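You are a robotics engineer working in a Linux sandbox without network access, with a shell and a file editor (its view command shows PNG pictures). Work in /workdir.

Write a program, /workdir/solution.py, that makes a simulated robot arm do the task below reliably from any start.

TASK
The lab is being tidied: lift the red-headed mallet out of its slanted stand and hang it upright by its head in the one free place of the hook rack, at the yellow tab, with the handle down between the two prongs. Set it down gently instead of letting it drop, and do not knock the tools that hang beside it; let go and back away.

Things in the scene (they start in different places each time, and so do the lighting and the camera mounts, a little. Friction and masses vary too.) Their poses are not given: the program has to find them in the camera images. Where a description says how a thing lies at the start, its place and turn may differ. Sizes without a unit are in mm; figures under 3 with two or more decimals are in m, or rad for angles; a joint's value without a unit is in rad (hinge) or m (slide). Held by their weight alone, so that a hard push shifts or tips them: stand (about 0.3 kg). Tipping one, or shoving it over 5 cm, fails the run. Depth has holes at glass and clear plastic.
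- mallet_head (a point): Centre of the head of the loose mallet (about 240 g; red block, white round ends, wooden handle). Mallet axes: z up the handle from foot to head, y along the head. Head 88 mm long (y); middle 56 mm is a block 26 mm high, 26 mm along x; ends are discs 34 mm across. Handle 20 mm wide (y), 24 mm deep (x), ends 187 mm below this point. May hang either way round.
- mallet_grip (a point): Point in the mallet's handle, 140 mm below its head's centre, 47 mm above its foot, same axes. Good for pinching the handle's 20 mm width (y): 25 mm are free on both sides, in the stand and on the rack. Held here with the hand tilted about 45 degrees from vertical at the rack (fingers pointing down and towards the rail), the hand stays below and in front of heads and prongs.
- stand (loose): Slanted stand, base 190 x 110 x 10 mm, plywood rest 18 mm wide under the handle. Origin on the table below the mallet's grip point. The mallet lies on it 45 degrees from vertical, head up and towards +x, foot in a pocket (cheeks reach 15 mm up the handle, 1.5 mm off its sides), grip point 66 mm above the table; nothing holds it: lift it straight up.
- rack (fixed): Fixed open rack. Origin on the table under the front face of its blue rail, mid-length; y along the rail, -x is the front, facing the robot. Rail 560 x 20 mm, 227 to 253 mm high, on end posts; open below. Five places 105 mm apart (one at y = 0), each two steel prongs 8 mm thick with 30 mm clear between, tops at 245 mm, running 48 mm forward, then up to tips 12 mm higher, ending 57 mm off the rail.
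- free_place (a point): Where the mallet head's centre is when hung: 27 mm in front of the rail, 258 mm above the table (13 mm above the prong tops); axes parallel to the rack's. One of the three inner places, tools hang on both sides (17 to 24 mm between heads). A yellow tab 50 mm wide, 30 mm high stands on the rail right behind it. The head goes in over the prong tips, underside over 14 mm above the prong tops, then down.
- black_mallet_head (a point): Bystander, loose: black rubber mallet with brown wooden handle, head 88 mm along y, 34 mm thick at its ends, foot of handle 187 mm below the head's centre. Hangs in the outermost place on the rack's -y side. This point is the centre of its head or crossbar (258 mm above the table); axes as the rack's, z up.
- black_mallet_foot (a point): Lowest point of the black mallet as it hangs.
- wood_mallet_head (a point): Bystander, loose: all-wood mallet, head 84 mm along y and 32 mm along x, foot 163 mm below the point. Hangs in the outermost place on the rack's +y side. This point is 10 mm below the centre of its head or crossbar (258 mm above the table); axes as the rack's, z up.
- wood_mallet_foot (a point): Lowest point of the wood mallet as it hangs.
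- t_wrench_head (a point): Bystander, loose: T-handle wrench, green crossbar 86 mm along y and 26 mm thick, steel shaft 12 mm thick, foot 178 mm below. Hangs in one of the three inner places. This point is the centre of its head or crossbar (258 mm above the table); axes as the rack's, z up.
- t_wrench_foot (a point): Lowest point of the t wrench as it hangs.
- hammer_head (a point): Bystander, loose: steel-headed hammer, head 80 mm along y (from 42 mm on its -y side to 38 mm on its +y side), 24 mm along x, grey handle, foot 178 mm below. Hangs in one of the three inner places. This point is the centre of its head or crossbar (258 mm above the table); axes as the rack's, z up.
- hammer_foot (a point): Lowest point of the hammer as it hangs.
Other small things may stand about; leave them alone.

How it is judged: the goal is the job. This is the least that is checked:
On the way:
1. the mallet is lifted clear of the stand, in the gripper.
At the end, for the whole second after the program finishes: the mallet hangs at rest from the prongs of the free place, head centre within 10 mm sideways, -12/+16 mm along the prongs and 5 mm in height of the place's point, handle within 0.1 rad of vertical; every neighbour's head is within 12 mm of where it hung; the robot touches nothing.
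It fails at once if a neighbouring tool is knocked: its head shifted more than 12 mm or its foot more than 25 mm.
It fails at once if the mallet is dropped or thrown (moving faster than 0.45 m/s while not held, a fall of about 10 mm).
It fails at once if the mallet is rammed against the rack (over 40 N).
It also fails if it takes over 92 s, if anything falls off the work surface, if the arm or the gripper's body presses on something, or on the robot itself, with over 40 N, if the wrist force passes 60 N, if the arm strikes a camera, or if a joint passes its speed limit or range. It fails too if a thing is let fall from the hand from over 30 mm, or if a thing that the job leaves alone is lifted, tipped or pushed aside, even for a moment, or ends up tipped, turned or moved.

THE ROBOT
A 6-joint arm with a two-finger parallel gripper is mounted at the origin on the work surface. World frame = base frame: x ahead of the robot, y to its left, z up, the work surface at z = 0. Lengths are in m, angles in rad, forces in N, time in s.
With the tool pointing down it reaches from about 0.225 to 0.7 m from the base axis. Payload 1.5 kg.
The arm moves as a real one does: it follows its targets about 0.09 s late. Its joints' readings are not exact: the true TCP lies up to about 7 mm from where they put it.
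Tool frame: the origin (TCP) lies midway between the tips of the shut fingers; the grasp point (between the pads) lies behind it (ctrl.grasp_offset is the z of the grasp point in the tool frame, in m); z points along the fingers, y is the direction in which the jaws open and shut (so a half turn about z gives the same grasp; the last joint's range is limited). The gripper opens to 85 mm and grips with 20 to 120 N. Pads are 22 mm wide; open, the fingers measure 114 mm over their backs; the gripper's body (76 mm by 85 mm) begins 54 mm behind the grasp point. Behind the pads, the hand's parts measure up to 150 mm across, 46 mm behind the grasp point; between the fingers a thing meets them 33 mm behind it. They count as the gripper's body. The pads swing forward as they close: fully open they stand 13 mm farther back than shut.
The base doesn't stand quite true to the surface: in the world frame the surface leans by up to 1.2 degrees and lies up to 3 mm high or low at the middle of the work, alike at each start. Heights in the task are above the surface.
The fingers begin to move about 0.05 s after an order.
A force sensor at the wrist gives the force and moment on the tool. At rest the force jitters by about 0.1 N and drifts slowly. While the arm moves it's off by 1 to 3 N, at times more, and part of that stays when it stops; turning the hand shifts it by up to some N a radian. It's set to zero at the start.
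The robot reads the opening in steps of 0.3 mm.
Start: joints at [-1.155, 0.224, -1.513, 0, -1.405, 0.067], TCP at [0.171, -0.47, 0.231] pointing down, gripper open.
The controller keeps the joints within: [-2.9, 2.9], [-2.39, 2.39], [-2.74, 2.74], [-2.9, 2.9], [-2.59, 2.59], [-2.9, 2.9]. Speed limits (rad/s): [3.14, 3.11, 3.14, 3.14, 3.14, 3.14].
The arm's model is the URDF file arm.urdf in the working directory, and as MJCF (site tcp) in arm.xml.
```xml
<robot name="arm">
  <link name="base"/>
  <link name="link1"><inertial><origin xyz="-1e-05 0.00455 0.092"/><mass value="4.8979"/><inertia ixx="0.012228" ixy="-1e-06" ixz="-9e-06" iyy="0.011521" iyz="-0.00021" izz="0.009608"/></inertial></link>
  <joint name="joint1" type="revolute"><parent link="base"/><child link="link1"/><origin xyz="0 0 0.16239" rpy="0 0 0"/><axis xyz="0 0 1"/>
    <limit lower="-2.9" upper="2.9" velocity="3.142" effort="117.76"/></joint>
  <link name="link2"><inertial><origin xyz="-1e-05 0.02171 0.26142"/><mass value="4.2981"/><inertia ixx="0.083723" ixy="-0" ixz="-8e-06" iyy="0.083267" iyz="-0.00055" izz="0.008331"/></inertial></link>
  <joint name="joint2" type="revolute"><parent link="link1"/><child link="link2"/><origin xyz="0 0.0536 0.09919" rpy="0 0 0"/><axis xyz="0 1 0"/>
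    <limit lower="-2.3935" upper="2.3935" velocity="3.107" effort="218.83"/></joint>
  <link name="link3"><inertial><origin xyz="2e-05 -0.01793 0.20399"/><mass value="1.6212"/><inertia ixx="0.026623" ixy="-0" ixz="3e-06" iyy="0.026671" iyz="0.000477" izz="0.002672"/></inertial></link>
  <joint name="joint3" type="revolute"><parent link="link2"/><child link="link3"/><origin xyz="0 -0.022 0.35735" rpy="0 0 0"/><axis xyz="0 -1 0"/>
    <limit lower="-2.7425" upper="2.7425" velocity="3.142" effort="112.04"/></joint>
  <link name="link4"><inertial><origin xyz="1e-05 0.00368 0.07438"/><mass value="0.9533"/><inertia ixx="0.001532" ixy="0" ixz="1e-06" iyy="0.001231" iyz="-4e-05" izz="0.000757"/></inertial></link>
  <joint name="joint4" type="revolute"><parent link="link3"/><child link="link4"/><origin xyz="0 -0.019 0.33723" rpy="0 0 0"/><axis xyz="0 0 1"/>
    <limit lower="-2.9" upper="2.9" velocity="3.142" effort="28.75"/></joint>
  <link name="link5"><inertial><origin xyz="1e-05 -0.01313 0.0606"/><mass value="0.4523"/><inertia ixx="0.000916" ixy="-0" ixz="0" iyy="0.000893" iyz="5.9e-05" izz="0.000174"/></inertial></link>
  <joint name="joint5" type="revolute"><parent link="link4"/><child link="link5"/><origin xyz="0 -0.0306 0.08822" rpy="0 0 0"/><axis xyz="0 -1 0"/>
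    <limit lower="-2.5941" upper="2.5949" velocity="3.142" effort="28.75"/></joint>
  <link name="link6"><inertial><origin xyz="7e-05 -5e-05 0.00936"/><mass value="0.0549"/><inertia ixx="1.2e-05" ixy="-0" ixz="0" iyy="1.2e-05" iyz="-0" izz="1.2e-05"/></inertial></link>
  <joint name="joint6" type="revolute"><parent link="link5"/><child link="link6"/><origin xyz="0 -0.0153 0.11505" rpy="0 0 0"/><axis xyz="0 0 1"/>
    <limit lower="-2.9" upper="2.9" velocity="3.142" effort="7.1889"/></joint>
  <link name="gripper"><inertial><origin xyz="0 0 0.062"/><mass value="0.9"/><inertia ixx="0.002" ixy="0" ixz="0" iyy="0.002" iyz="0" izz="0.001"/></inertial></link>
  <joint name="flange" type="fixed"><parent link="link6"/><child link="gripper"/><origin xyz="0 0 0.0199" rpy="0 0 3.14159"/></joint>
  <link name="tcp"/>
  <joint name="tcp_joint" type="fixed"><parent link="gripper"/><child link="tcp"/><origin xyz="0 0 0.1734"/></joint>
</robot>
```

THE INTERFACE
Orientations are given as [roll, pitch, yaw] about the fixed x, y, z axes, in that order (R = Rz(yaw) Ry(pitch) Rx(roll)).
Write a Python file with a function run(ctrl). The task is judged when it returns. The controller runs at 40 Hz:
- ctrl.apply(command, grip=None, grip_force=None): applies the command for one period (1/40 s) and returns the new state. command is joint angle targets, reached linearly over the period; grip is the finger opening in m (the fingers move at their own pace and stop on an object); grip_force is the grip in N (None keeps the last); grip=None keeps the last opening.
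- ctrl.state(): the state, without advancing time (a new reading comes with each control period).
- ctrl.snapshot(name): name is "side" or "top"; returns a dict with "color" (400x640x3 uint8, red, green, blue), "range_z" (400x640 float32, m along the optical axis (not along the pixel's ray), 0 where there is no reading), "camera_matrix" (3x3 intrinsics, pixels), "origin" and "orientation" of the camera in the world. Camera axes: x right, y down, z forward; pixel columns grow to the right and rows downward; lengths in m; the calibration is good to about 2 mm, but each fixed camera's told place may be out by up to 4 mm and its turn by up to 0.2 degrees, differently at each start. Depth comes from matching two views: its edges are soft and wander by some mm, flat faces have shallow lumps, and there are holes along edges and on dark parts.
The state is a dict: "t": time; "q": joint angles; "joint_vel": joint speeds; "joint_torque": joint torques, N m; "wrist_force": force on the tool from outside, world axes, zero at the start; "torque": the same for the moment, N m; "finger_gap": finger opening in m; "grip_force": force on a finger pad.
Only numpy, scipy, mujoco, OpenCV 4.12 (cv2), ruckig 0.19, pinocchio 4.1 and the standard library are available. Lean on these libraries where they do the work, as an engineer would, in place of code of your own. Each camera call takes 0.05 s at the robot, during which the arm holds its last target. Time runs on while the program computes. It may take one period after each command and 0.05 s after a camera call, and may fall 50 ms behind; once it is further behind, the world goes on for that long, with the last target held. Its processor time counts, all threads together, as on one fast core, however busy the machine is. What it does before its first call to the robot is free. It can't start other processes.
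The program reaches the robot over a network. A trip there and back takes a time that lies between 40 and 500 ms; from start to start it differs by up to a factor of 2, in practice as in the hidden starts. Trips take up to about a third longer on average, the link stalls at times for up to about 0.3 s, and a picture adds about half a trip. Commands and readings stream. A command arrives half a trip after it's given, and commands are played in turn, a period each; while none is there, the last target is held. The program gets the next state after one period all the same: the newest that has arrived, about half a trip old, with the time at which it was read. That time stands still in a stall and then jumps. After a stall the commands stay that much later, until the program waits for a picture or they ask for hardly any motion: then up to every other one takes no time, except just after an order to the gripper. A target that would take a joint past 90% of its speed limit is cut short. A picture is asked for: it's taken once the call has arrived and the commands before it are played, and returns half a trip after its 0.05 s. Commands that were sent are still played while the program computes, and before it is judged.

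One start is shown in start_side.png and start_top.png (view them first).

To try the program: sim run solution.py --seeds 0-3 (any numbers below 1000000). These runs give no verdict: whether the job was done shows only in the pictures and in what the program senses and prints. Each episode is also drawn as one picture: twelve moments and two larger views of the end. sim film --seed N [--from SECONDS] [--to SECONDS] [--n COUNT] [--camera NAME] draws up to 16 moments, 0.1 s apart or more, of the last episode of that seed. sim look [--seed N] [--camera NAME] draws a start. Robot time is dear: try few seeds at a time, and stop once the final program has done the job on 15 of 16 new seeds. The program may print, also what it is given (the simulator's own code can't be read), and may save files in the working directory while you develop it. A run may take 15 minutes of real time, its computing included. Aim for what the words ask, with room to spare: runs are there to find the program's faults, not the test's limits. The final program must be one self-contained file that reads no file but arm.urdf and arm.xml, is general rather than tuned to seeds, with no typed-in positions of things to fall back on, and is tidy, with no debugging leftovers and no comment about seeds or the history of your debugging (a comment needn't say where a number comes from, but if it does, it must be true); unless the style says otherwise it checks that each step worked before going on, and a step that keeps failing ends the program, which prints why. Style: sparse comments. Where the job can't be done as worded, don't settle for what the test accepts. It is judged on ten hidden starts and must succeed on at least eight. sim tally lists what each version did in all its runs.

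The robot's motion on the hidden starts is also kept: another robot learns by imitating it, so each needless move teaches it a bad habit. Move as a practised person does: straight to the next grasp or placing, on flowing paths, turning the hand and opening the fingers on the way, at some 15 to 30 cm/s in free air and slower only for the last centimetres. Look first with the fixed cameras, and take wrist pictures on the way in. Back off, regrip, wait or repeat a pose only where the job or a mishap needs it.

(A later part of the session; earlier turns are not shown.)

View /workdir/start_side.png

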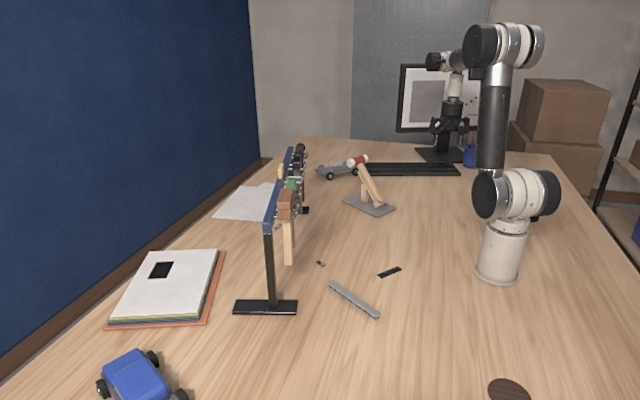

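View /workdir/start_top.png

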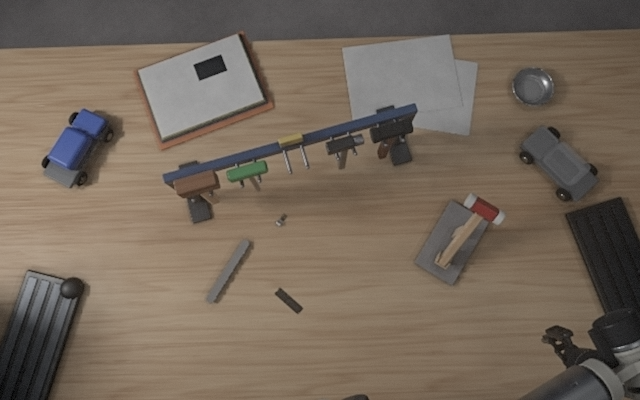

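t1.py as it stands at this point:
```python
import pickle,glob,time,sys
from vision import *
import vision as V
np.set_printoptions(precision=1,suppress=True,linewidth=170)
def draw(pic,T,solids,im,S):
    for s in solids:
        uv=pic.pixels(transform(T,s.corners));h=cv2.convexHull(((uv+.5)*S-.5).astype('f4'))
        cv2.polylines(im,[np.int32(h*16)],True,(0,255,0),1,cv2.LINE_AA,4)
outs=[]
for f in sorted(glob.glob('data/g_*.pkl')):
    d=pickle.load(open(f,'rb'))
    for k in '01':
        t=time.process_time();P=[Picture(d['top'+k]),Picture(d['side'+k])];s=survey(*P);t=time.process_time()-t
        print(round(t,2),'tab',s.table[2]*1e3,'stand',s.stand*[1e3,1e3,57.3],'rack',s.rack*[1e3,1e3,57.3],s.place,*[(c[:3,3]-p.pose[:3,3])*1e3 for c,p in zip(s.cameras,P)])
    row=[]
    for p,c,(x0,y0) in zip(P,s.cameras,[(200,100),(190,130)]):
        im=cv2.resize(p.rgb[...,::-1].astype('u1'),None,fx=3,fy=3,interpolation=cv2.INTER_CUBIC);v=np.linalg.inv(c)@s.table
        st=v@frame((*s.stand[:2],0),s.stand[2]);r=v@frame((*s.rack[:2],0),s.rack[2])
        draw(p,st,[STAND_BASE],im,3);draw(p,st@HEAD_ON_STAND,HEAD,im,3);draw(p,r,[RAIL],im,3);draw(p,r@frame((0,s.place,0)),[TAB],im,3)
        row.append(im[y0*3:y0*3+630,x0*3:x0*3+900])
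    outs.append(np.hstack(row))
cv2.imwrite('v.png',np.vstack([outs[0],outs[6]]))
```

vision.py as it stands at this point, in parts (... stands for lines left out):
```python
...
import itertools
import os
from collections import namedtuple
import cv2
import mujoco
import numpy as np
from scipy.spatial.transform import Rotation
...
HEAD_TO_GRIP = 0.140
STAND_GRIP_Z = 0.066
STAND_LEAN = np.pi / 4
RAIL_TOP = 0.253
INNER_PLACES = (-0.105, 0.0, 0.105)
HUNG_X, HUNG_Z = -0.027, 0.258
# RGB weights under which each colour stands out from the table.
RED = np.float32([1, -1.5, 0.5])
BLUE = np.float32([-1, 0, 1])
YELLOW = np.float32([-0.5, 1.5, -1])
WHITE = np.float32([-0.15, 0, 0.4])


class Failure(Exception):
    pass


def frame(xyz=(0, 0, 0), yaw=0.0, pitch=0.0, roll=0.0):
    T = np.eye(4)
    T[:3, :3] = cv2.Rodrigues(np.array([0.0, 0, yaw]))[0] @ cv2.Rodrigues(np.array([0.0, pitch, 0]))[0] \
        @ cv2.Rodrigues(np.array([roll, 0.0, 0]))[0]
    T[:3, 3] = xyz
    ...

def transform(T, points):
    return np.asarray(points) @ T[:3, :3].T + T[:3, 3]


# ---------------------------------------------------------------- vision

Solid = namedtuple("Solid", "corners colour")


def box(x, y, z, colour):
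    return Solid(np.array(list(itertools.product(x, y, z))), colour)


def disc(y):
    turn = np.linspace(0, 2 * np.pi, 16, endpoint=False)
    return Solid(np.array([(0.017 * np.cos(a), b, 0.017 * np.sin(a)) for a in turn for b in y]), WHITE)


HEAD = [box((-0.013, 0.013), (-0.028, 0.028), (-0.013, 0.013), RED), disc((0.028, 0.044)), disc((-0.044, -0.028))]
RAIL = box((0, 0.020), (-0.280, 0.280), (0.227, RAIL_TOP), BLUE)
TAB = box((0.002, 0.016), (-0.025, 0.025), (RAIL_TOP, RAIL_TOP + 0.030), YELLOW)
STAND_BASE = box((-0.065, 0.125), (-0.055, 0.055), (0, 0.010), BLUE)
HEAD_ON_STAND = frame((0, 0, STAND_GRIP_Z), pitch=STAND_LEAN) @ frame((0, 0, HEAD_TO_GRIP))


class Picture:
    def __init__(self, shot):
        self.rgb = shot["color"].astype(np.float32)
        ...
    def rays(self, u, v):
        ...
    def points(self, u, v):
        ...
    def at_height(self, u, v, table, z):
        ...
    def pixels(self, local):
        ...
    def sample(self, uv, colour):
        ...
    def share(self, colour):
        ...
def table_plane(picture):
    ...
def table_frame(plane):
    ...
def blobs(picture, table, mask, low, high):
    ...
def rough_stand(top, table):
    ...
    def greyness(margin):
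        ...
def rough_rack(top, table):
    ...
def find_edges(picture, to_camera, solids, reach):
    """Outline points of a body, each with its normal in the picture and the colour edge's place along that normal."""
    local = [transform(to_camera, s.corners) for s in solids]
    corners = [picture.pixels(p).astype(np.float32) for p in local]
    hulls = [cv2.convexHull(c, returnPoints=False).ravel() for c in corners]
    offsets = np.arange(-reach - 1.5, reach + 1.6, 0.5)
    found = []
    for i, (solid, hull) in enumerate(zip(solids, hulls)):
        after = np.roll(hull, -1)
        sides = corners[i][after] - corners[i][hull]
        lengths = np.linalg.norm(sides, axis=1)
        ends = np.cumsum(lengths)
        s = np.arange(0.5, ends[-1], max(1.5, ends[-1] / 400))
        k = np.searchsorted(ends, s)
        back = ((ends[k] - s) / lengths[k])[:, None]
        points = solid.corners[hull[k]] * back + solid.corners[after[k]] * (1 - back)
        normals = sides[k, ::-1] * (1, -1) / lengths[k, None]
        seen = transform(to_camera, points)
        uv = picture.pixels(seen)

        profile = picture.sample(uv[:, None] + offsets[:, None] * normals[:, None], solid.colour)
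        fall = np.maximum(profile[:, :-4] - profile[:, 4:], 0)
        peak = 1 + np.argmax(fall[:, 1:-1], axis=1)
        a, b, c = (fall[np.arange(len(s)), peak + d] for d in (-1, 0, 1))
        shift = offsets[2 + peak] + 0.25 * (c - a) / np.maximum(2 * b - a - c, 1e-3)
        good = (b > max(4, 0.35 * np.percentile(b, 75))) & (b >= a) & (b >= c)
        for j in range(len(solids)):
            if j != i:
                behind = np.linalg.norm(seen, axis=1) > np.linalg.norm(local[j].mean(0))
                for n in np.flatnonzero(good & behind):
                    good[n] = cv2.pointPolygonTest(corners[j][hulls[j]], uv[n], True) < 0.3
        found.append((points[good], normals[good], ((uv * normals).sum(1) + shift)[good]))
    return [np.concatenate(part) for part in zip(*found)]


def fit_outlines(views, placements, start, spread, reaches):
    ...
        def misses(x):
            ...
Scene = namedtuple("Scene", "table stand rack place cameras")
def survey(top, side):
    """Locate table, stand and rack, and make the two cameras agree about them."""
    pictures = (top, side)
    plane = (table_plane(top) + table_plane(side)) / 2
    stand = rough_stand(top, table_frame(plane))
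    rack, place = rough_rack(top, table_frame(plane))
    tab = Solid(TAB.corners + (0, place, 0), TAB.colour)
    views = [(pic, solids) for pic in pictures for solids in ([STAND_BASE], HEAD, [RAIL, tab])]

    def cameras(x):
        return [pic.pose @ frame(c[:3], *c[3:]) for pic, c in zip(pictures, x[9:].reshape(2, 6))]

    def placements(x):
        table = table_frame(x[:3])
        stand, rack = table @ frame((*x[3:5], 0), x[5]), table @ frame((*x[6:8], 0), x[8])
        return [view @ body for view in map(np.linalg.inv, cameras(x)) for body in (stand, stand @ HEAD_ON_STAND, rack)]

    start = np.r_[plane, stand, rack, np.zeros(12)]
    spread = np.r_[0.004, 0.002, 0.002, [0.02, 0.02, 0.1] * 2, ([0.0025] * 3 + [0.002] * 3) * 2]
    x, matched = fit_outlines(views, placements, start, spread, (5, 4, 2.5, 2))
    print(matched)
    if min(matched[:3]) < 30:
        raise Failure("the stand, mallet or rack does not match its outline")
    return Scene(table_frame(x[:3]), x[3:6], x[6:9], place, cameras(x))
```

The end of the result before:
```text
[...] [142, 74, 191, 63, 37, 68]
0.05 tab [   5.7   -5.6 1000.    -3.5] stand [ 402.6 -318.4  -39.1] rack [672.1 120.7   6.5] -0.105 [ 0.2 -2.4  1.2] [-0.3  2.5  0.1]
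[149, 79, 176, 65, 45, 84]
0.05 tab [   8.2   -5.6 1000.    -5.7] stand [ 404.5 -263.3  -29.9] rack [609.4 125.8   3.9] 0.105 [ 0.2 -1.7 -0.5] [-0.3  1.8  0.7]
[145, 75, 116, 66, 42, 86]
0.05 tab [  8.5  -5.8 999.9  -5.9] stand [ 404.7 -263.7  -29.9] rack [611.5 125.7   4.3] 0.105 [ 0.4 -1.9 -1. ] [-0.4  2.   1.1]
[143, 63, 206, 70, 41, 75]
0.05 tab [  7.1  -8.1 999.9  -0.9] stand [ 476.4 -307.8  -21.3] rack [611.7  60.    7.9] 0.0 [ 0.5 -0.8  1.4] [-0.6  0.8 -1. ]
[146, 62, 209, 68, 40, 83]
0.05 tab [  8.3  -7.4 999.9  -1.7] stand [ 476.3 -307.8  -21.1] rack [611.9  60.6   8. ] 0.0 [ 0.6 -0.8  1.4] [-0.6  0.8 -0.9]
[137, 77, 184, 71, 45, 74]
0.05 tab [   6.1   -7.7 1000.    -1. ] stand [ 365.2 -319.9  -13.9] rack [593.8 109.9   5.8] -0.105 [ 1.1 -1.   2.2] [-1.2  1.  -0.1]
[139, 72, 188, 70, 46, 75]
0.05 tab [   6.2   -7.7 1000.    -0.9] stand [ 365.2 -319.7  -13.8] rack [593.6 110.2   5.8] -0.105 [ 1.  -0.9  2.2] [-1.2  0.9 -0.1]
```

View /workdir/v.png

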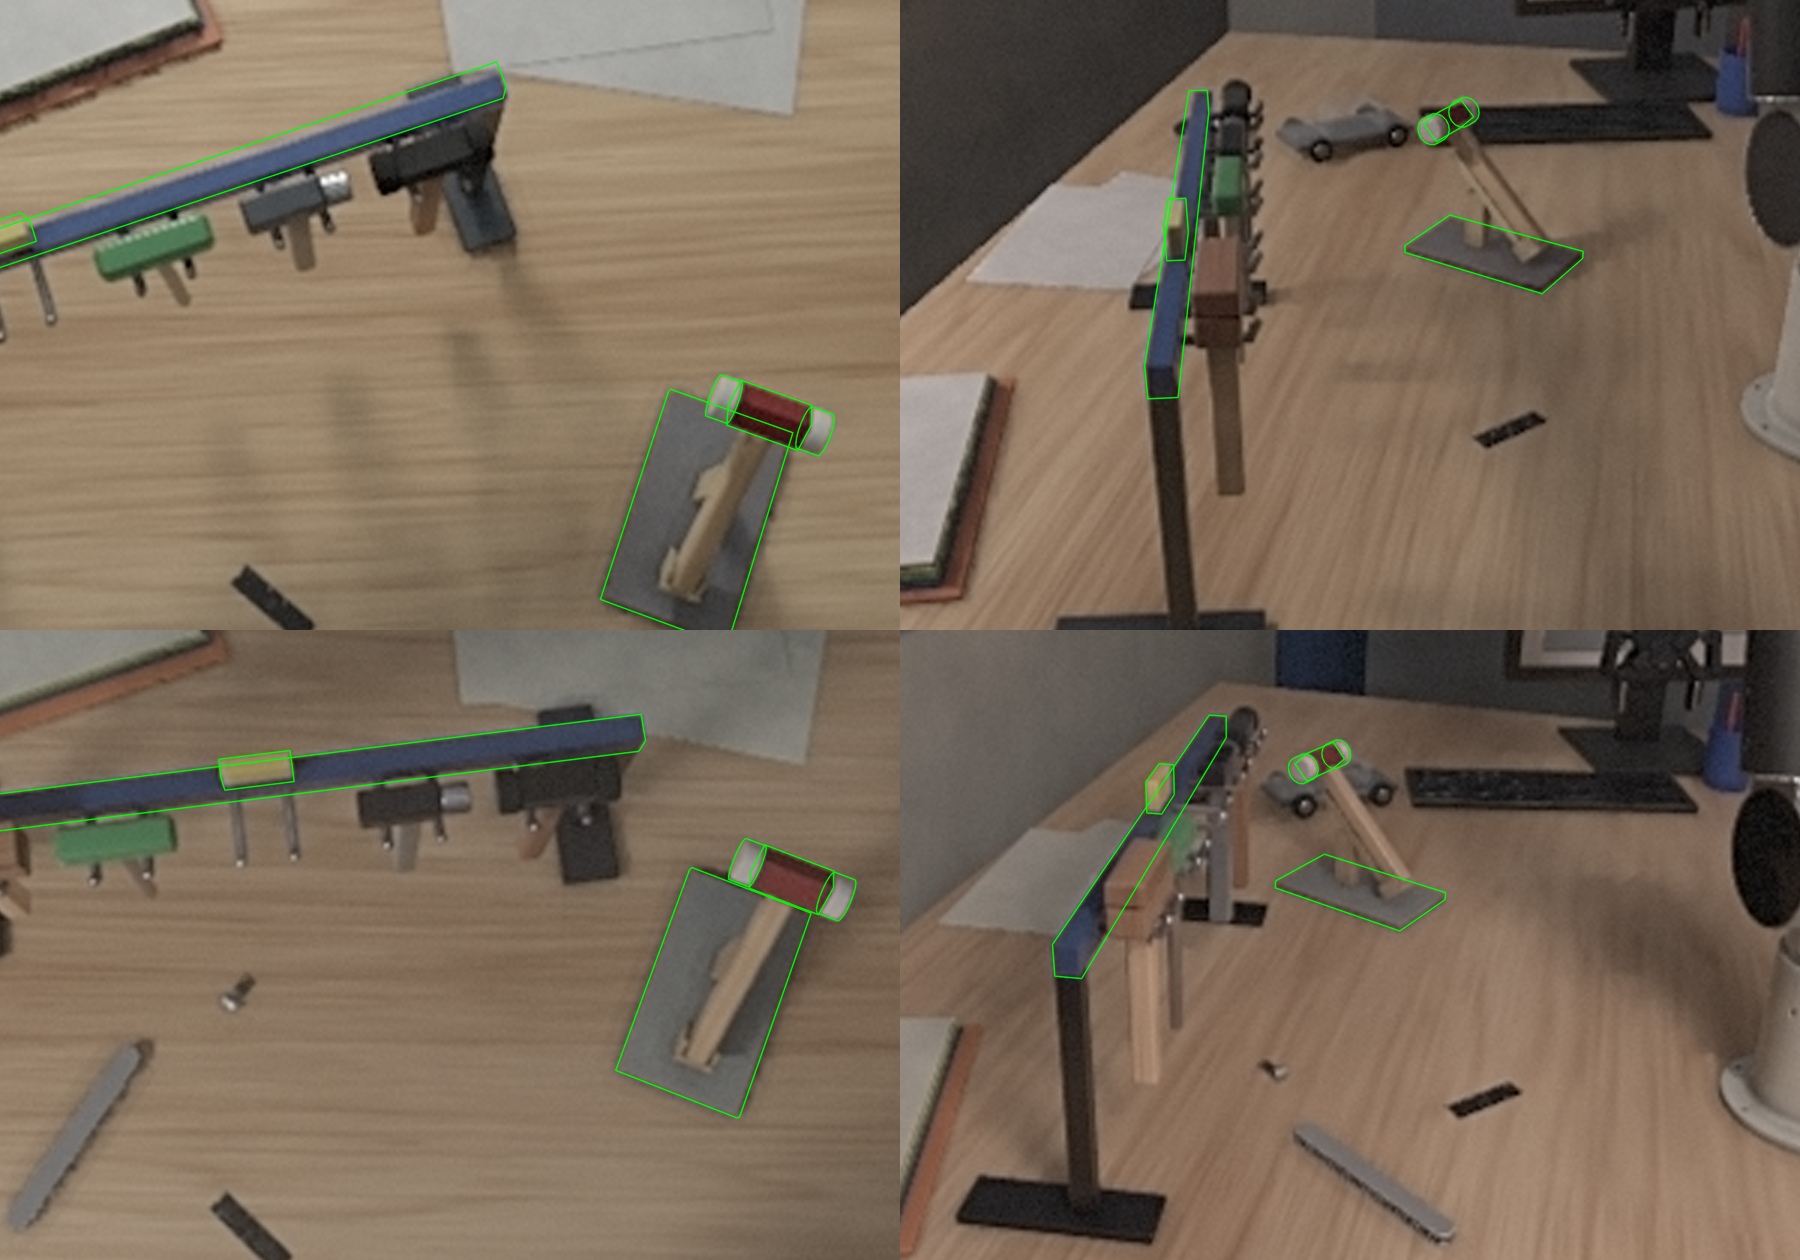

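```bash
cd /workdir; cat > t2.py <<'E'
import pickle,glob,time,sys
from vision import *
import vision as V
np.set_printoptions(precision=1,suppress=True,linewidth=170)
def draw(pic,T,solids,im,S,o):
    for s in solids:
        uv=pic.pixels(transform(T,s.corners))-o;h=cv2.convexHull(((uv+.5)*S-.5).astype('f4'))
        cv2.polylines(im,[np.int32(h*16)],True,(0,255,0),1,cv2.LINE_AA,4)
outs=[]
for f in sorted(glob.glob('data/g_*.pkl'))[::2]:
    d=pickle.load(open(f,'rb'))
    P=[Picture(d['top0']),Picture(d['side0'])];s=survey(*P);row=[]
    for p,c in zip(P,s.cameras):
        v=np.linalg.inv(c)@s.table
        st=v@frame((*s.stand[:2],0),s.stand[2]);r=v@frame((*s.rack[:2],0),s.rack[2])
        for T,pt in((r,(0,s.place,.25)),(r,(0,.27,.25)),(st@HEAD_ON_STAND,(0,0,0))):
            o=np.int32(p.pixels(transform(T,[pt]))[0])-25
            im=cv2.resize(p.rgb[o[1]:o[1]+50,o[0]:o[0]+50,::-1].astype('u1'),None,fx=6,fy=6,interpolation=cv2.INTER_CUBIC)
            draw(p,st@HEAD_ON_STAND,HEAD,im,6,o);draw(p,r,[RAIL],im,6,o);draw(p,r@frame((0,s.place,0)),[TAB],im,6,o)
            row.append(im)
    outs.append(np.hstack(row))
    p=P[0];r=np.linalg.inv(s.cameras[0])@s.table@frame((*s.rack[:2],0),s.rack[2])
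    xs=np.arange(-.016,.032,.002)
    pts=[(x,y,.253) for x in xs for y in np.linspace(.045,.06,8)]
    uv=p.pixels(transform(r,pts)).reshape(len(xs),8,2)
    print(np.int32(xs*1e3).round());print(p.sample(uv,BLUE).mean(1).round());print(p.sample(uv,np.float32([.3,.6,.1])).mean(1).round())
cv2.imwrite('v.png',np.vstack(outs))
E
OMP_NUM_THREADS=1 python t2.py
```

View /workdir/v.png

```text
[133, 76, 169, 76, 39, 104]
[-16 -14 -12 -10  -8  -6  -4  -2   0   2   4   5   8  10  12  13  16  18  20  22  24  26  27  30]
[-37. -31. -22. -11.   2.  16.  29.  39.  46.  50.  50.  48.  41.  30.  14.  -3. -20. -32. -41. -46. -47. -48. -48. -48.]
[143. 125.  90.  67.  64.  66.  78.  87.  89.  89.  89.  89.  87.  89. 106. 130. 143. 145. 146. 148. 149. 150. 150. 149.]
[133, 74, 186, 69, 42, 87]
[-16 -14 -12 -10  -8  -6  -4  -2   0   2   4   5   8  10  12  13  16  18  20  22  24  26  27  30]
[-44. -42. -39. -34. -27. -18.  -7.   6.  19.  31.  42.  49.  52.  54.  51.  45.  33.  16.  -5. -27. -46. -58. -62. -58.]
[145. 146. 148. 149. 133.  95.  63.  63.  66.  75.  82.  86.  86.  85.  85.  85.  84.  83.  88.  97. 107. 105. 102.  98.]
[145, 76, 194, 63, 40, 72]
[-16 -14 -12 -10  -8  -6  -4  -2   0   2   4   5   8  10  12  13  16  18  20  22  24  26  27  30]
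[-30. -29. -27. -23. -17.  -9.  -0.  10.  21.  30.  39.  44.  48.  49.  49.  46.  42.  35.  25.  16.   6.  -3. -10. -14.]
[145. 147. 149. 142. 113.  62.  50.  49.  53.  69.  86.  89.  89.  89.  90.  90.  91.  90.  76.  46.  29.  31.  42.  63.]
[143, 63, 206, 70, 41, 75]
[-16 -14 -12 -10  -8  -6  -4  -2   0   2   4   5   8  10  12  13  16  18  20  22  24  26  27  30]
[-35. -34. -34. -31. -27. -21. -13.  -4.   5.  14.  21.  25.  28.  28.  27.  23.  15.   5.  -6. -17. -25. -31. -34. -36.]
[112. 108. 106. 106. 102.  88.  70.  65.  65.  66.  69.  69.  67.  68.  67.  65.  63.  68.  88. 109. 116. 116. 113. 111.]
```

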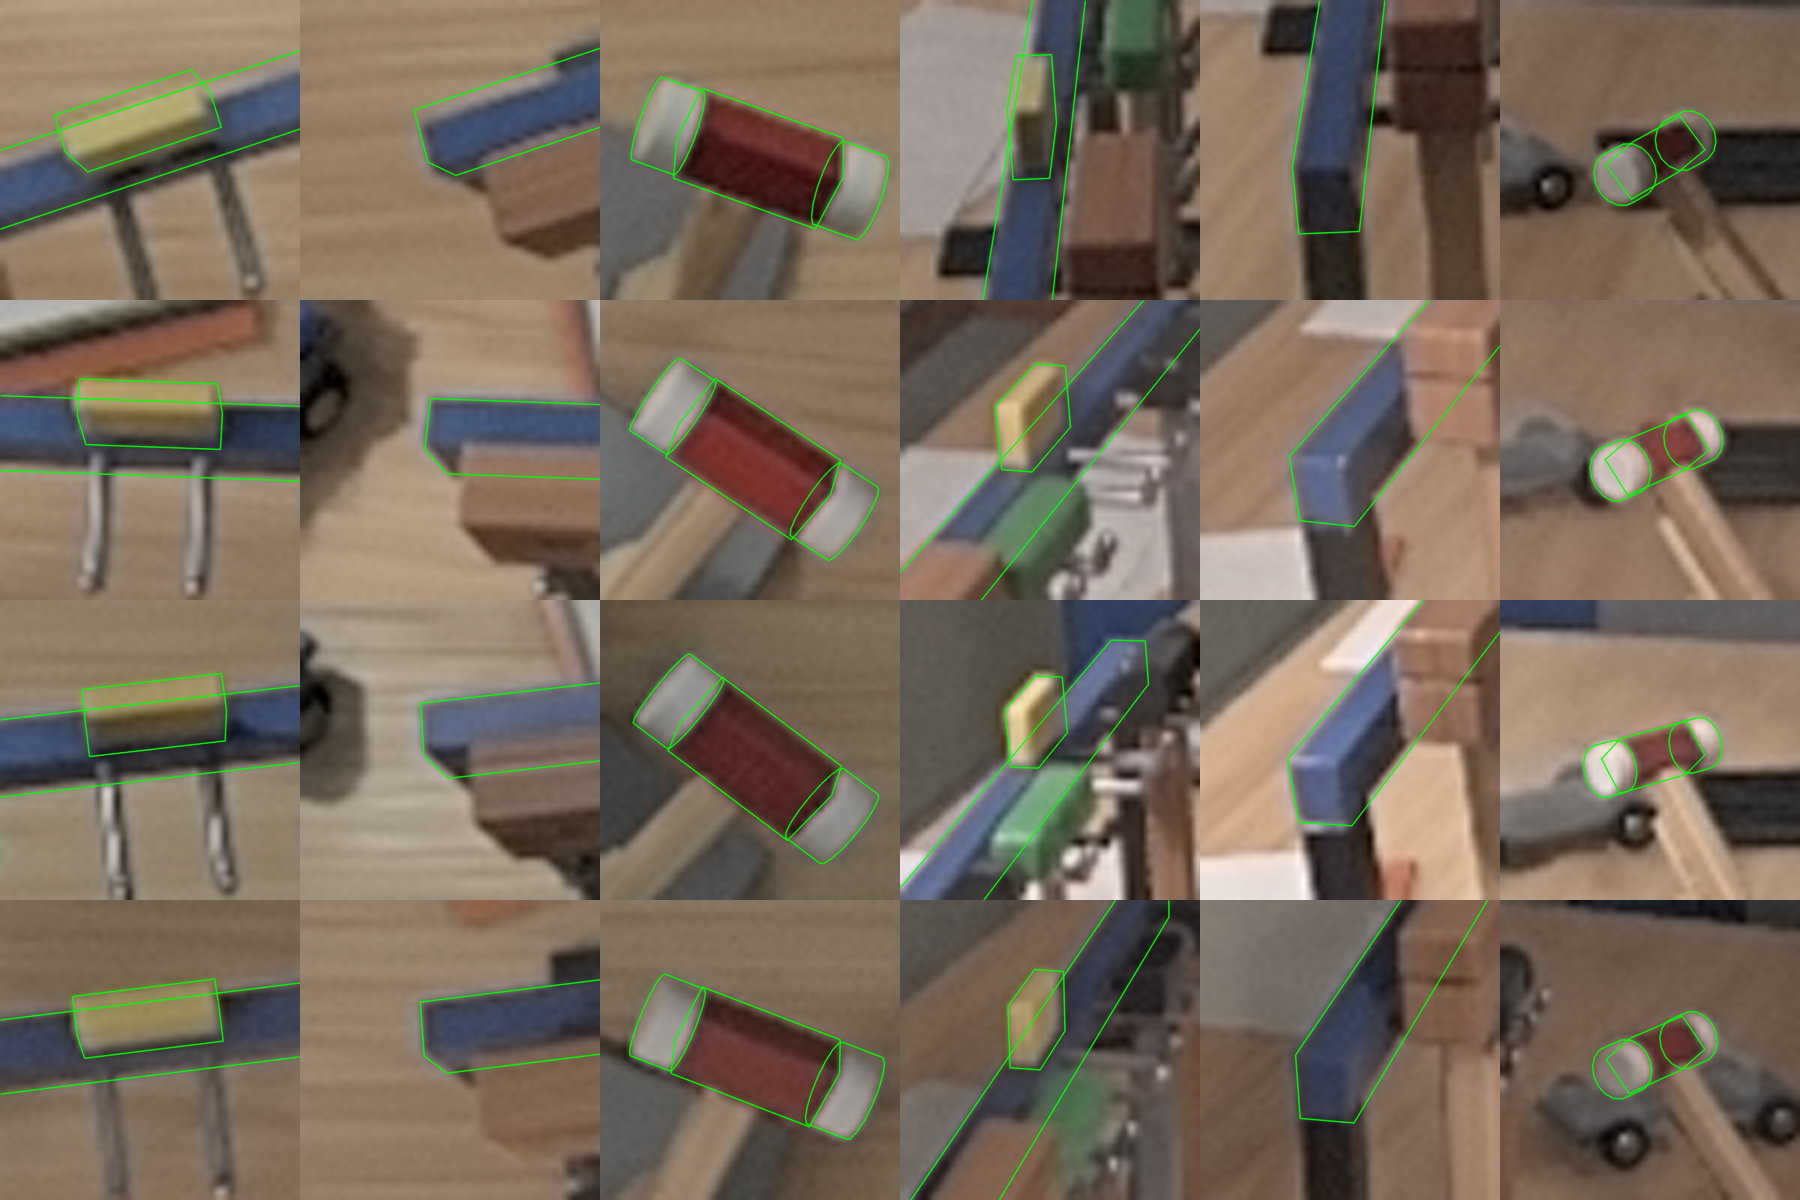

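```bash
cd /workdir; python - <<'E'
s=open('vision.py').read()
s=s.replace('''        profile = picture.sample(uv[:, None] + offsets[:, None] * normals[:, None], solid.colour)
        fall = np.maximum(profile[:, :-4] - profile[:, 4:], 0)
''','''        # Hue is blurred in the pictures: it finds the edge, and brightness then places it.
        across = uv[:, None] + offsets[:, None] * normals[:, None]
        profile = picture.sample(across, solid.colour)
        fall = np.maximum(profile[:, :-4] - profile[:, 4:], 0)
        if reach <= 2:
            profile = picture.sample(across, BRIGHT)
            fall = abs(profile[:, 1:-3] - profile[:, 3:-1]) * (fall.max(1, keepdims=True) > 3)
''')
s=s.replace("max(4, 0.35 * np.percentile(b, 75))","max(6, 0.2 * np.percentile(b, 75))")
s=s.replace("\n\nclass Failure","\nBRIGHT = np.float32([0.3, 0.59, 0.11])\n\n\nclass Failure",1).replace("0.4])\n\nBRIGHT","0.4])\nBRIGHT")
s=s.replace("(5, 4, 2.5, 2)","(6, 5, 4, 2, 1.5, 1.5)")
open('vision.py','w').write(s)
E
cat > t3.py <<'E'
import pickle,glob
from vision import *
import vision as V
np.set_printoptions(precision=1,suppress=True,linewidth=190)
# free offsets: base x, rack relative to stand per camera, tab x
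for f in sorted(glob.glob('data/g_*.pkl')):
    d=pickle.load(open(f,'rb'))
    P=[Picture(d['top0']),Picture(d['side0'])];s=survey(*P)
    for p,c in zip(P,s.cameras):
        v=np.linalg.inv(c)@s.table
        st=v@frame((*s.stand[:2],0),s.stand[2]);r=v@frame((*s.rack[:2],0),s.rack[2])
        for n,T,so,ax in(('base',st,[STAND_BASE],(0,1,2)),('head',st@HEAD_ON_STAND@frame(pitch=-np.pi/4),None,(0,1,2)),('rail',r,[RAIL],(0,1,2)),('tab',r@frame((0,s.place,0)),[TAB],(0,1,2))):
            post=frame(pitch=np.pi/4) if so is None else np.eye(4)
            sp=np.array([.01,.01,1e-5]) if p is P[0] else np.array([.01,1e-5,.01])
            if p is P[0] and n in('base','rail'): sp[2]=.01
            x,m=fit_outlines([(p,so or HEAD)],lambda x:[T@frame(x)@post],np.zeros(3),sp,(5,4,2,1.5,1.5))
            print(n,x*1e3,m,end=' ')
        print()
E
export OMP_NUM_THREADS=1; python t3.py; python t2.py >/dev/null
```

View /workdir/v.png

```text
[92, 86, 279, 73, 36, 132]
base [-2.7  1.5  3.5] [92] head [-0.1 -0.7 -0. ] [86] rail [ 0.6  0.1 -2.8] [263] tab [ 0.7 -0.1 -0. ] [41] 
base [ 0.1 -0.   0.2] [73] head [ 1.1 -0.   0.7] [36] rail [ 0.5 -0.  -1.7] [113] tab [-0.4 -0.  -0.2] [17] 
[106, 76, 305, 71, 42, 101]
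base [ 0.7 -1.  -5.5] [102] head [-0.8  0.1 -0. ] [81] rail [ 0.1 -0.5 -0. ] [277] tab [ 2.9  1.2 -0. ] [29] 
base [-0.7  0.  -0. ] [71] head [ 0.7 -0.   0.5] [43] rail [-0.5 -0.   0.1] [85] tab [ 0.7 -0.   1.6] [28] 
[98, 82, 259, 50, 45, 118]
base [-2.3 -1.9 -8.8] [128] head [-0.1 -0.3 -0. ] [84] rail [ 1.1 -0.1 -2.8] [232] tab [ 3.4  1.5 -0. ] [28] 
base [ 0.1 -0.  -0.6] [49] head [ 1.4 -0.   0.5] [48] rail [-0.3 -0.   0. ] [101] tab [-0.4 -0.   1.4] [20] 
[91, 77, 273, 77, 46, 108]
base [-2.4  0.2 -2.1] [138] head [ 0.9 -0.3 -0. ] [83] rail [ 1.  -0.1 -3.9] [265] tab [3.  1.1 0. ] [28] 
base [-0.8 -0.   0. ] [77] head [ 0.4 -0.   0.5] [45] rail [ 0.4  0.  -2. ] [97] tab [ 2.2 -0.   1.2] [17] 
[81, 89, 305, 61, 40, 90]
base [-2.3  1.9  8.6] [79] head [-0.2 -0.2 -0. ] [89] rail [ 1.3  0.  -2.9] [258] tab [-0.7  0.7 -0. ] [34] 
base [ 0.8 -0.  -0.3] [62] head [ 1.2 -0.  -0.2] [41] rail [-0.2 -0.   0. ] [78] tab [-0.7 -0.   2.8] [20] 
[103, 81, 265, 71, 46, 108]
base [-3.1  2.2 11. ] [121] head [ 0.1 -0.9 -0. ] [80] rail [ 0.6  0.1 -1.6] [261] tab [3.1 1.1 0. ] [28] 
base [-0.2 -0.  -0.1] [71] head [ 1.  -0.   0.9] [47] rail [-0.   0.  -0.3] [89] tab [-0.3 -0.   0.9] [17] 
[69, 75, 303, 70, 42, 102]
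base [ 2.4 -0.6 -2.9] [78] head [-0.  -0.3 -0. ] [77] rail [ 1.  -0.  -3.2] [276] tab [ 2.5  0.5 -0. ] [28] 
base [-1.6  0.  -0.1] [62] head [ 1.  -0.   0.5] [46] rail [-0.  -0.   0.1] [89] tab [ 0.5 -0.   1.8] [27] 
[78, 75, 294, 70, 40, 91]
base [-1.6  1.5  3.3] [99] head [ 0.9 -0.4 -0. ] [82] rail [ 2.1 -0.8 -6.3] [282] tab [ 2.9 -0.1  0. ] [28] 
base [-0.  -0.  -0.1] [72] head [ 0.6 -0.   0.2] [41] rail [ 0.1 -0.  -0.2] [81] tab [ 0.5 -0.   1.3] [25]
```

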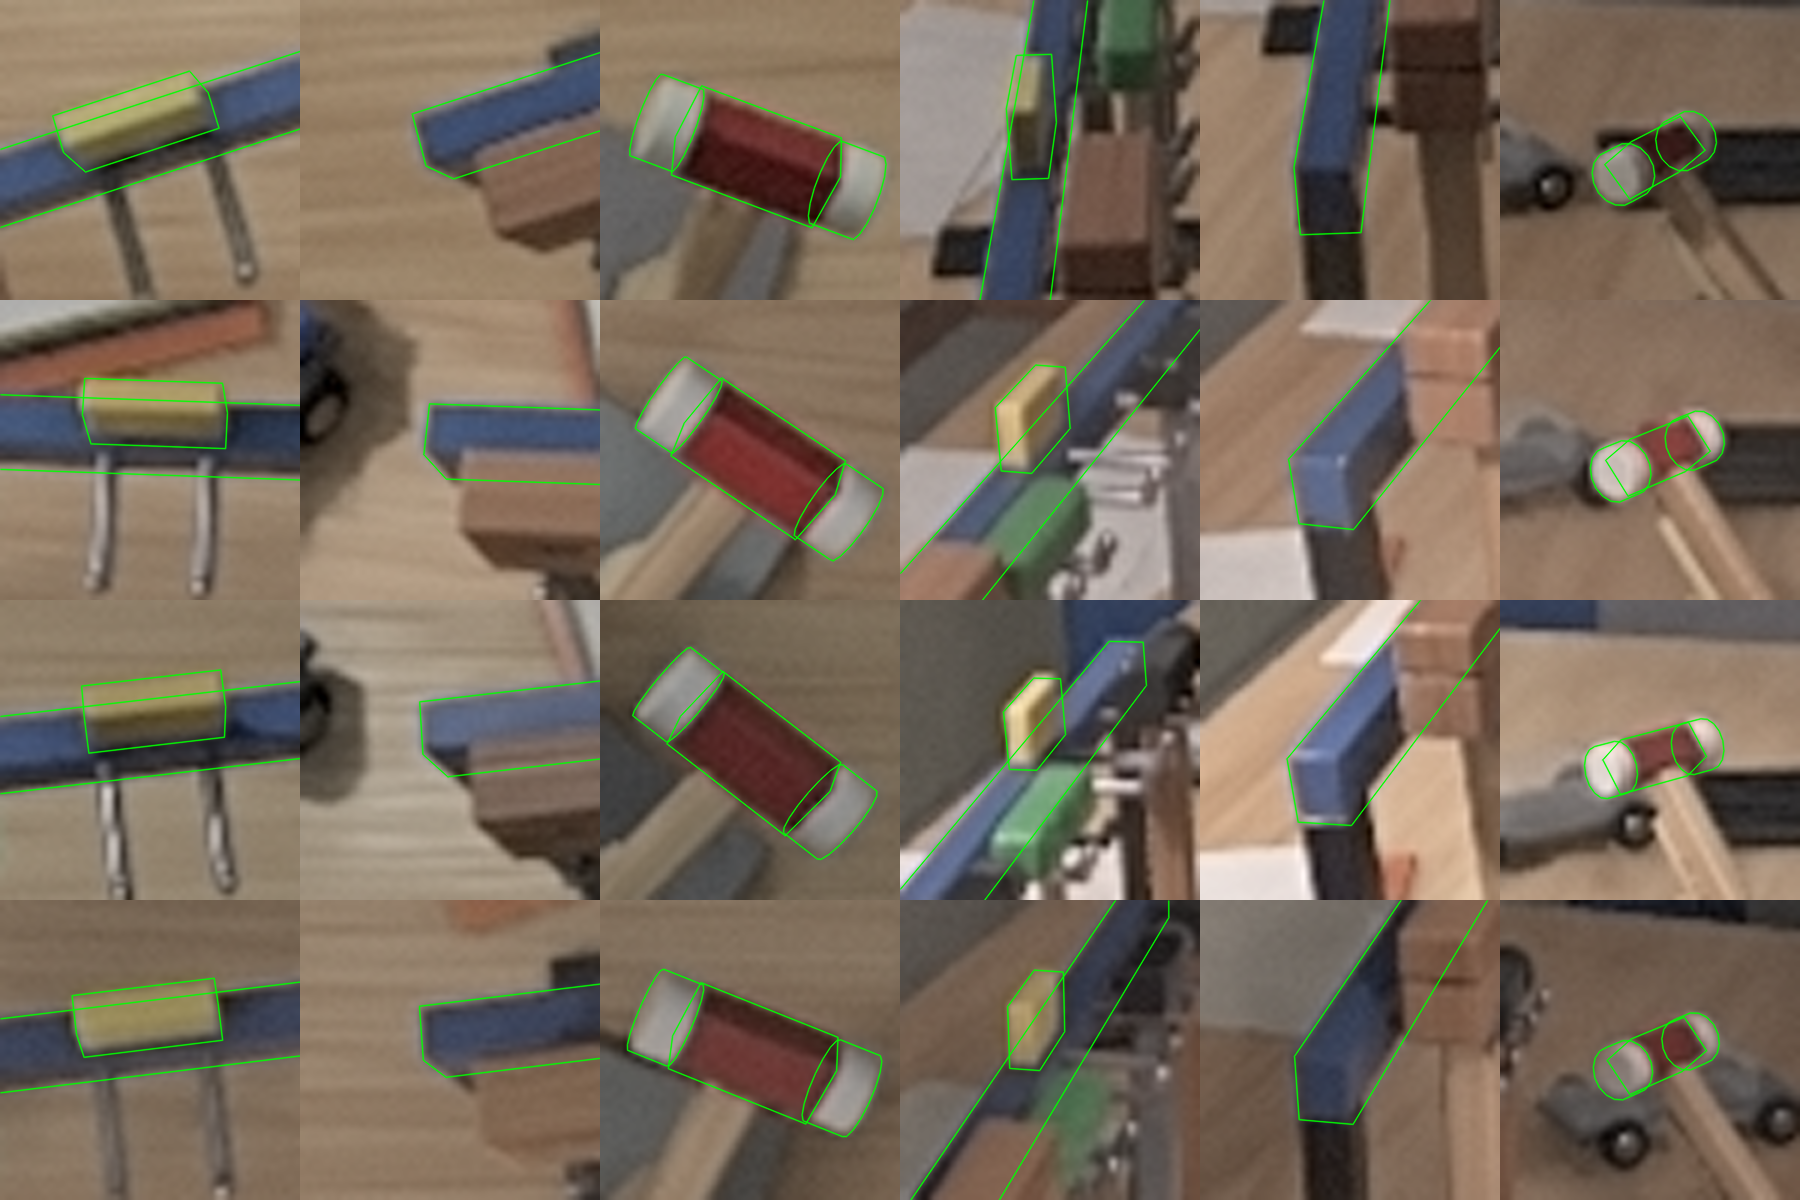

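```bash
cd /workdir; python - <<'E'
s=open('vision.py').read()
s=s.replace('"corners colour")','"corners colour sharp", defaults=[True])')
s=s.replace('''def box(x, y, z, colour):
    return Solid(np.array(list(itertools.product(x, y, z))), colour)''','''def box(x, y, z, *looks):
    return Solid(np.array(list(itertools.product(x, y, z))), *looks)''')
s=s.replace("(0, 0.010), BLUE)","(0, 0.010), BLUE, False)").replace("if reach <= 2:","if reach <= 2 and solid.sharp:")
s=s.replace("(0.002, 0.016)","(0.005, 0.015)")
s=s.replace("STAND_BASE = box","PRONGS = [box((-0.048, -0.002), (y - 0.004, y + 0.004), (0.240, 0.242), BLUE) for y in (-0.019, 0.019)]\nSTAND_BASE = box")
s=s.replace('''    tab = Solid(TAB.corners + (0, place, 0), TAB.colour)
    views = [(pic, solids) for pic in pictures for solids in ([STAND_BASE], HEAD, [RAIL, tab])]''','''    tab, *prongs = (s._replace(corners=s.corners + (0, place, 0)) for s in (TAB, *PRONGS))
    views = [(top, [STAND_BASE]), (top, HEAD), (top, [RAIL, tab, *prongs]),
             (side, [STAND_BASE]), (side, HEAD), (side, [RAIL, tab])]''')
open('vision.py','w').write(s)
s=open('t3.py').read()
s=s.replace("[TAB],(0,1,2)))","[TAB],(0,1,2)),('pr',r@frame((0,s.place,0)),PRONGS,0))").replace("('base','rail')","('rail',)")
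open('t3.py','w').write(s)
E
export OMP_NUM_THREADS=1; python t3.py; python t1.py | grep tab
```

```text
[132, 84, 357, 73, 36, 133]
base [-0.5 -0.2  0. ] [134] head [ 0.6  0.2 -0. ] [87] rail [ 1.5 -0.1 -3.5] [255] tab [ 0.9 -0.2  0. ] [37] pr [-1.5  0.  -0. ] [59] 
base [-0.5 -0.   0.1] [74] head [ 1.3 -0.   0.1] [39] rail [ 0.2 -0.  -1.6] [116] tab [ 0.   0.  -0.6] [20] pr [-8.1 -0.  12.5] [13] 
[131, 80, 349, 77, 43, 108]
base [-0.3 -0.2  0. ] [131] head [ 0.5  0.3 -0. ] [82] rail [ 0.4 -0.8 -1.1] [275] tab [0.4 0.8 0. ] [44] pr [ 1.5  2.6 -0. ] [31] 
base [-0.1 -0.   0.2] [77] head [ 1.1 -0.   0.3] [46] rail [-0.8 -0.  -0.1] [87] tab [0. 0. 1.] [28] pr [-5.9 -0.   6.5] [18] 
[133, 85, 288, 69, 44, 118]
base [-0.2 -0.2  0. ] [133] head [-0.1  0.2 -0. ] [85] rail [ 1.1 -0.2 -3. ] [232] tab [0.8 1.4 0. ] [41] pr [-3.7  3.6 -0. ] [33] 
base [ 0.3 -0.  -0. ] [69] head [ 1.1 -0.   0.3] [45] rail [-0.8 -0.   0.3] [97] tab [-0.  -0.   1.5] [27] pr [11.3  0.   7.6] [8] 
[133, 83, 312, 68, 46, 111]
base [-0.1 -0.   0. ] [133] head [ 0.2  0.2 -0. ] [84] rail [ 0.8 -0.6 -3.1] [269] tab [7.9 4.1 0. ] [23] pr [-3.8  0.6 -0. ] [35] 
base [-0.9 -0.   0.4] [66] head [ 0.1 -0.  -0.1] [45] rail [ 0.2 -0.  -1.4] [96] tab [ 0.3 -0.   1.3] [19] pr [ 0.9 -0.   3.1] [6] 
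[144, 88, 328, 63, 40, 92]
base [ 0.  -0.1  0. ] [145] head [-0.3  0.2 -0. ] [89] rail [ 1.1 -0.1 -2.3] [254] tab [-0.5  0.2  0. ] [41] pr [-5.1  0.6 -0. ] [35] 
base [ 0.9 -0.   0. ] [62] head [ 0.8 -0.  -0.5] [43] rail [-0.7 -0.   0.3] [77] tab [-0.4 -0.   2.5] [22] pr [ 0.4 -0.   2.4] [13] 
[148, 84, 302, 64, 46, 120]
base [-0.2 -0.2  0. ] [149] head [-0.   0.2 -0. ] [83] rail [ 0.3 -0.3 -0.6] [264] tab [-0.  1.  0.] [32] pr [-2.4  3.9 -0. ] [36] 
base [-0.2 -0.  -0.2] [64] head [ 1.2 -0.   0.5] [47] rail [-0.4 -0.  -0.1] [92] tab [-0.2 -0.   1.4] [23] pr [-10.6  -0.    2.6] [13] 
[138, 75, 370, 67, 43, 110]
base [ 0.4 -0.2  0. ] [141] head [-0.4  0.4 -0. ] [77] rail [ 1.  -0.1 -3.1] [276] tab [-0.1  0.4  0. ] [42] pr [-0.6 -0.   0. ] [54] 
base [-1.3 -0.   0.4] [66] head [ 0.5 -0.   0.1] [44] rail [-0.2 -0.   0. ] [90] tab [ 0.  -0.   0.9] [29] pr [-1.5 -0.   8.8] [17] 
[138, 86, 362, 69, 41, 95]
base [ 0.1 -0.2  0. ] [138] head [-0.3  0.3 -0. ] [85] rail [ 0.8 -0.1 -2.7] [284] tab [0.1 0.4 0. ] [42] pr [-3.7  2.6 -0. ] [32] 
base [-1.  -0.   0.8] [70] head [ 0.1 -0.  -0.7] [39] rail [ 0.  -0.  -0.2] [81] tab [ 0.7 -0.   1.3] [24] pr [3.7 0.  0.9] [14] 
0.08 tab [   4.3   -5.2 1000.    -1. ] stand [ 324.5 -270.   -22.6] rack [569.1 152.8  16.5] 0.105 [ 0.1 -1.8  1.2] [-0.2  1.9 -0.4]
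0.08 tab [   4.2   -5.7 1000.    -0.9] stand [ 324.4 -269.9  -22.6] rack [568.7 152.8  16.5] 0.105 [ 0.1 -1.7  1. ] [-0.1  1.8 -0.3]
0.09 tab [   5.3   -4.5 1000.    -5.6] stand [ 408.9 -217.5   -4.5] rack [649.6  55.7   2.5] 0.0 [-1.1 -2.5 -0.8] [1.1 2.6 0.6]
0.08 tab [   4.6   -4.6 1000.    -4.9] stand [ 408.9 -217.2   -4.4] rack [649.3  55.9   2.5] 0.0 [-1.1 -2.3 -0.8] [1.2 2.4 0.5]
0.08 tab [   3.3   -5.8 1000.    -4.6] stand [ 361.  -275.3  -28.8] rack [655.4 119.4   3.4] 0.0 [ 0.9 -1.5  0.3] [-1.   1.5  0.9]
0.08 tab [   3.2   -6.  1000.    -4.7] stand [ 361.1 -275.5  -28.9] rack [655.5 119.2   3.4] 0.0 [ 0.9 -1.6  0.3] [-1.   1.6  0.9]
0.08 tab [  4.9  -9.2 999.9  -0.5] stand [ 387.7 -257.3  -27.9] rack [573.3  99.6  10.9] 0.105 [ 0.1 -0.7  1.4] [-0.2  0.7 -0.7]
0.08 tab [  5.7  -9.4 999.9  -0.8] stand [ 387.8 -257.4  -27.9] rack [573.5  99.4  10.9] 0.105 [ 0.1 -0.7  1.4] [-0.1  0.8 -0.6]
0.08 tab [   6.3   -6.4 1000.    -4.1] stand [ 401.4 -316.9  -39.1] rack [672.2 122.4   6.6] -0.105 [ 0.  -1.5  1. ] [-0.1  1.6  0.5]
0.08 tab [   6.    -6.7 1000.    -3.9] stand [ 401.3 -317.   -39.1] rack [672.1 122.2   6.6] -0.105 [ 0.1 -1.5  0.9] [-0.1  1.6  0.5]
0.08 tab [  8.7  -6.1 999.9  -5.4] stand [ 403.7 -262.   -30. ] rack [608.1 127.2   3.7] 0.105 [ 0.2 -1.  -0.8] [-0.2  1.1  0.8]
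0.08 tab [  9.1  -6.1 999.9  -5.6] stand [ 403.8 -262.   -30. ] rack [608.1 127.4   3.6] 0.105 [ 0.2 -0.9 -0.8] [-0.2  1.   0.8]
0.08 tab [  7.9  -8.5 999.9  -1.8] stand [ 475.2 -307.7  -21.3] rack [611.6  60.3   7.9] 0.0 [ 0.7 -0.8  1.3] [-0.7  0.8 -0.6]
0.08 tab [  8.9  -7.7 999.9  -2.1] stand [ 475.2 -307.6  -21.1] rack [611.7  60.6   7.9] 0.0 [ 0.7 -0.7  1.2] [-0.7  0.7 -0.6]
0.08 tab [  6.5  -7.8 999.9  -1.5] stand [ 364.6 -319.7  -13.9] rack [593.6 110.4   5.8] -0.105 [ 1.1 -0.6  2.4] [-1.2  0.7 -0. ]
0.08 tab [  6.5  -7.8 999.9  -1.5] stand [ 364.8 -319.7  -13.9] rack [593.5 110.5   5.8] -0.105 [ 1.1 -0.6  2.4] [-1.2  0.6 -0.1]
```

```bash
cd /workdir; python - <<'E'
s=open('vision.py').read()
s=s.replace("PRONGS = [box((-0.048, -0.002), (y - 0.004, y + 0.004), (0.240, 0.242), BLUE) for y in (-0.019, 0.019)]\n","")
s=s.replace('''    tab, *prongs = (s._replace(corners=s.corners + (0, place, 0)) for s in (TAB, *PRONGS))
    views = [(top, [STAND_BASE]), (top, HEAD), (top, [RAIL, tab, *prongs]),
             (side, [STAND_BASE]), (side, HEAD), (side, [RAIL, tab])]''','''    tab = TAB._replace(corners=TAB.corners + (0, place, 0))
    views = [(pic, solids) for pic in pictures for solids in ([STAND_BASE], HEAD, [RAIL, tab])]''').replace("    print(matched)\n","")
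open('vision.py','w').write(s)
E
cat > t4.py <<'E'
import pickle,glob
from vision import *
np.set_printoptions(precision=2,suppress=True,linewidth=190)
m=mujoco.MjModel.from_xml_path('arm.xml');D=mujoco.MjData(m)
def fk(q):
    D.qpos[:]=q;mujoco.mj_kinematics(m,D);mujoco.mj_comPos(m,D);T=np.eye(4);T[:3,:3]=D.site_xmat[0].reshape(3,3);T[:3,3]=D.site_xpos[0];return T
def ik(T,q):
    q=np.array(q,float);J=np.zeros((6,6))
    for i in range(300):
        C=fk(q);e=np.r_[T[:3,3]-C[:3,3],Rotation.from_matrix(T[:3,:3]@C[:3,:3].T).as_rotvec()]
        mujoco.mj_jacSite(m,D,J[:3],J[3:],0);d=np.linalg.solve(J.T@J+1e-5*np.eye(6),J.T@e);q+=d/max(1,abs(d).max()/.2)
    return q
print(fk([-1.155,0.224,-1.513,0,-1.405,0.067]))
for f in sorted(glob.glob('data/g_*.pkl')):
    d=pickle.load(open(f,'rb'))
    P=[Picture(d['top0']),Picture(d['side0'])];s=survey(*P)
    R=s.table@frame((*s.rack[:2],0),s.rack[2])@frame((0,s.place,0))
    p=P[0];ys=np.arange(-.035,.0351,.0005);uv=p.pixels(transform(np.linalg.inv(s.cameras[0])@R,[(x,y,.241) for y in ys for x in np.linspace(-.04,-.018,12)])).reshape(len(ys),12,2)
    pr=p.sample(uv,BLUE).mean(1);sh=np.arange(-6,6,.1)*1e-3
    print('prong offset mm',1e3*sh[np.argmax([sum(np.interp(k+c+o,ys,pr) for c in(-.019,.019) for o in np.linspace(-.004,.004,9)) for k in sh])].round(4))
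    for tilt in(45,60):
        print(tilt,*[ik(R@frame((x,0,z-.135),pitch=-np.radians(tilt))@np.diag([-1.,1,-1,1])@frame((0,0,.0187)),[0,0,-2.3,0,-.2 if tilt==45 else .3,0]) for x,z in((-.09,.28),(-.027,.258))])
E
python t4.py
```

```text
[[ 0.34 -0.94 -0.    0.17]
 [-0.94 -0.34  0.   -0.47]
 [-0.    0.   -1.    0.23]
 [ 0.    0.    0.    1.  ]]
prong offset mm -0.0
45 [ 0.56 -0.07 -2.43 -1.49 -0.2   4.83] [ 0.46  0.14 -2.27 -1.94 -0.14  5.2 ]
60 [ 0.69 -0.02 -2.38  1.    0.42  2.39] [ 0.63  0.2  -2.23  0.79  0.43  2.58]
prong offset mm -0.0
45 [ 0.02  0.07 -2.28 -2.12  0.01  5.24] [ 0.02  0.27 -2.1  -2.22 -0.    5.34]
60 [ 0.23  0.11 -2.3   0.48  0.35  2.77] [ 0.2   0.32 -2.12  0.39  0.37  2.85]
prong offset mm 0.5
45 [ 0.25  0.12 -2.24 -1.57 -0.14  4.84] [ 0.2   0.31 -2.07 -1.8  -0.1   5.03]
60 [ 0.37  0.16 -2.21  0.82  0.37  2.51] [ 0.33  0.35 -2.04  0.7   0.37  2.61]
prong offset mm 0.5
45 [ 0.49 -0.09 -2.44 -1.47 -0.22  4.82] [ 0.39  0.13 -2.29 -1.9  -0.15  5.18]
60 [ 0.61 -0.04 -2.4   1.05  0.43  2.35] [ 0.56  0.19 -2.25  0.82  0.44  2.55]
prong offset mm -0.0
45 [ 0.04  0.16 -2.05  0.32 -0.15  2.77] [ 0.05  0.35 -1.88  0.31 -0.13  2.79]
60 [ 0.04  0.19 -2.27 -0.18  0.37  3.26] [ 0.05  0.38 -2.08 -0.15  0.38  3.24]
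prong offset mm 1.0
45 [ 0.6   0.12 -2.25 -1.41 -0.38  4.93] [ 0.51  0.29 -2.1  -1.54 -0.32  5.  ]
60 [ 0.68  0.17 -2.17  1.3   0.56  2.22] [ 0.6   0.34 -2.02  1.17  0.51  2.3 ]
prong offset mm -0.0
45 [ 0.16 -0.04 -2.34 -0.45 -0.06  3.6 ] [ 0.15  0.17 -2.18 -0.55 -0.    3.7 ]
60 [ 0.18  0.   -2.44  0.12  0.36  3.04] [ 0.17  0.23 -2.27  0.09  0.41  3.07]
prong offset mm -0.5
45 [ 0.03 -0.06 -2.28  0.31 -0.14  2.78] [ 0.04  0.15 -2.11  0.41 -0.09  2.69]
60 [ 0.02 -0.02 -2.49 -0.16  0.39  3.25] [ 0.04  0.21 -2.31 -0.12  0.43  3.21]
```

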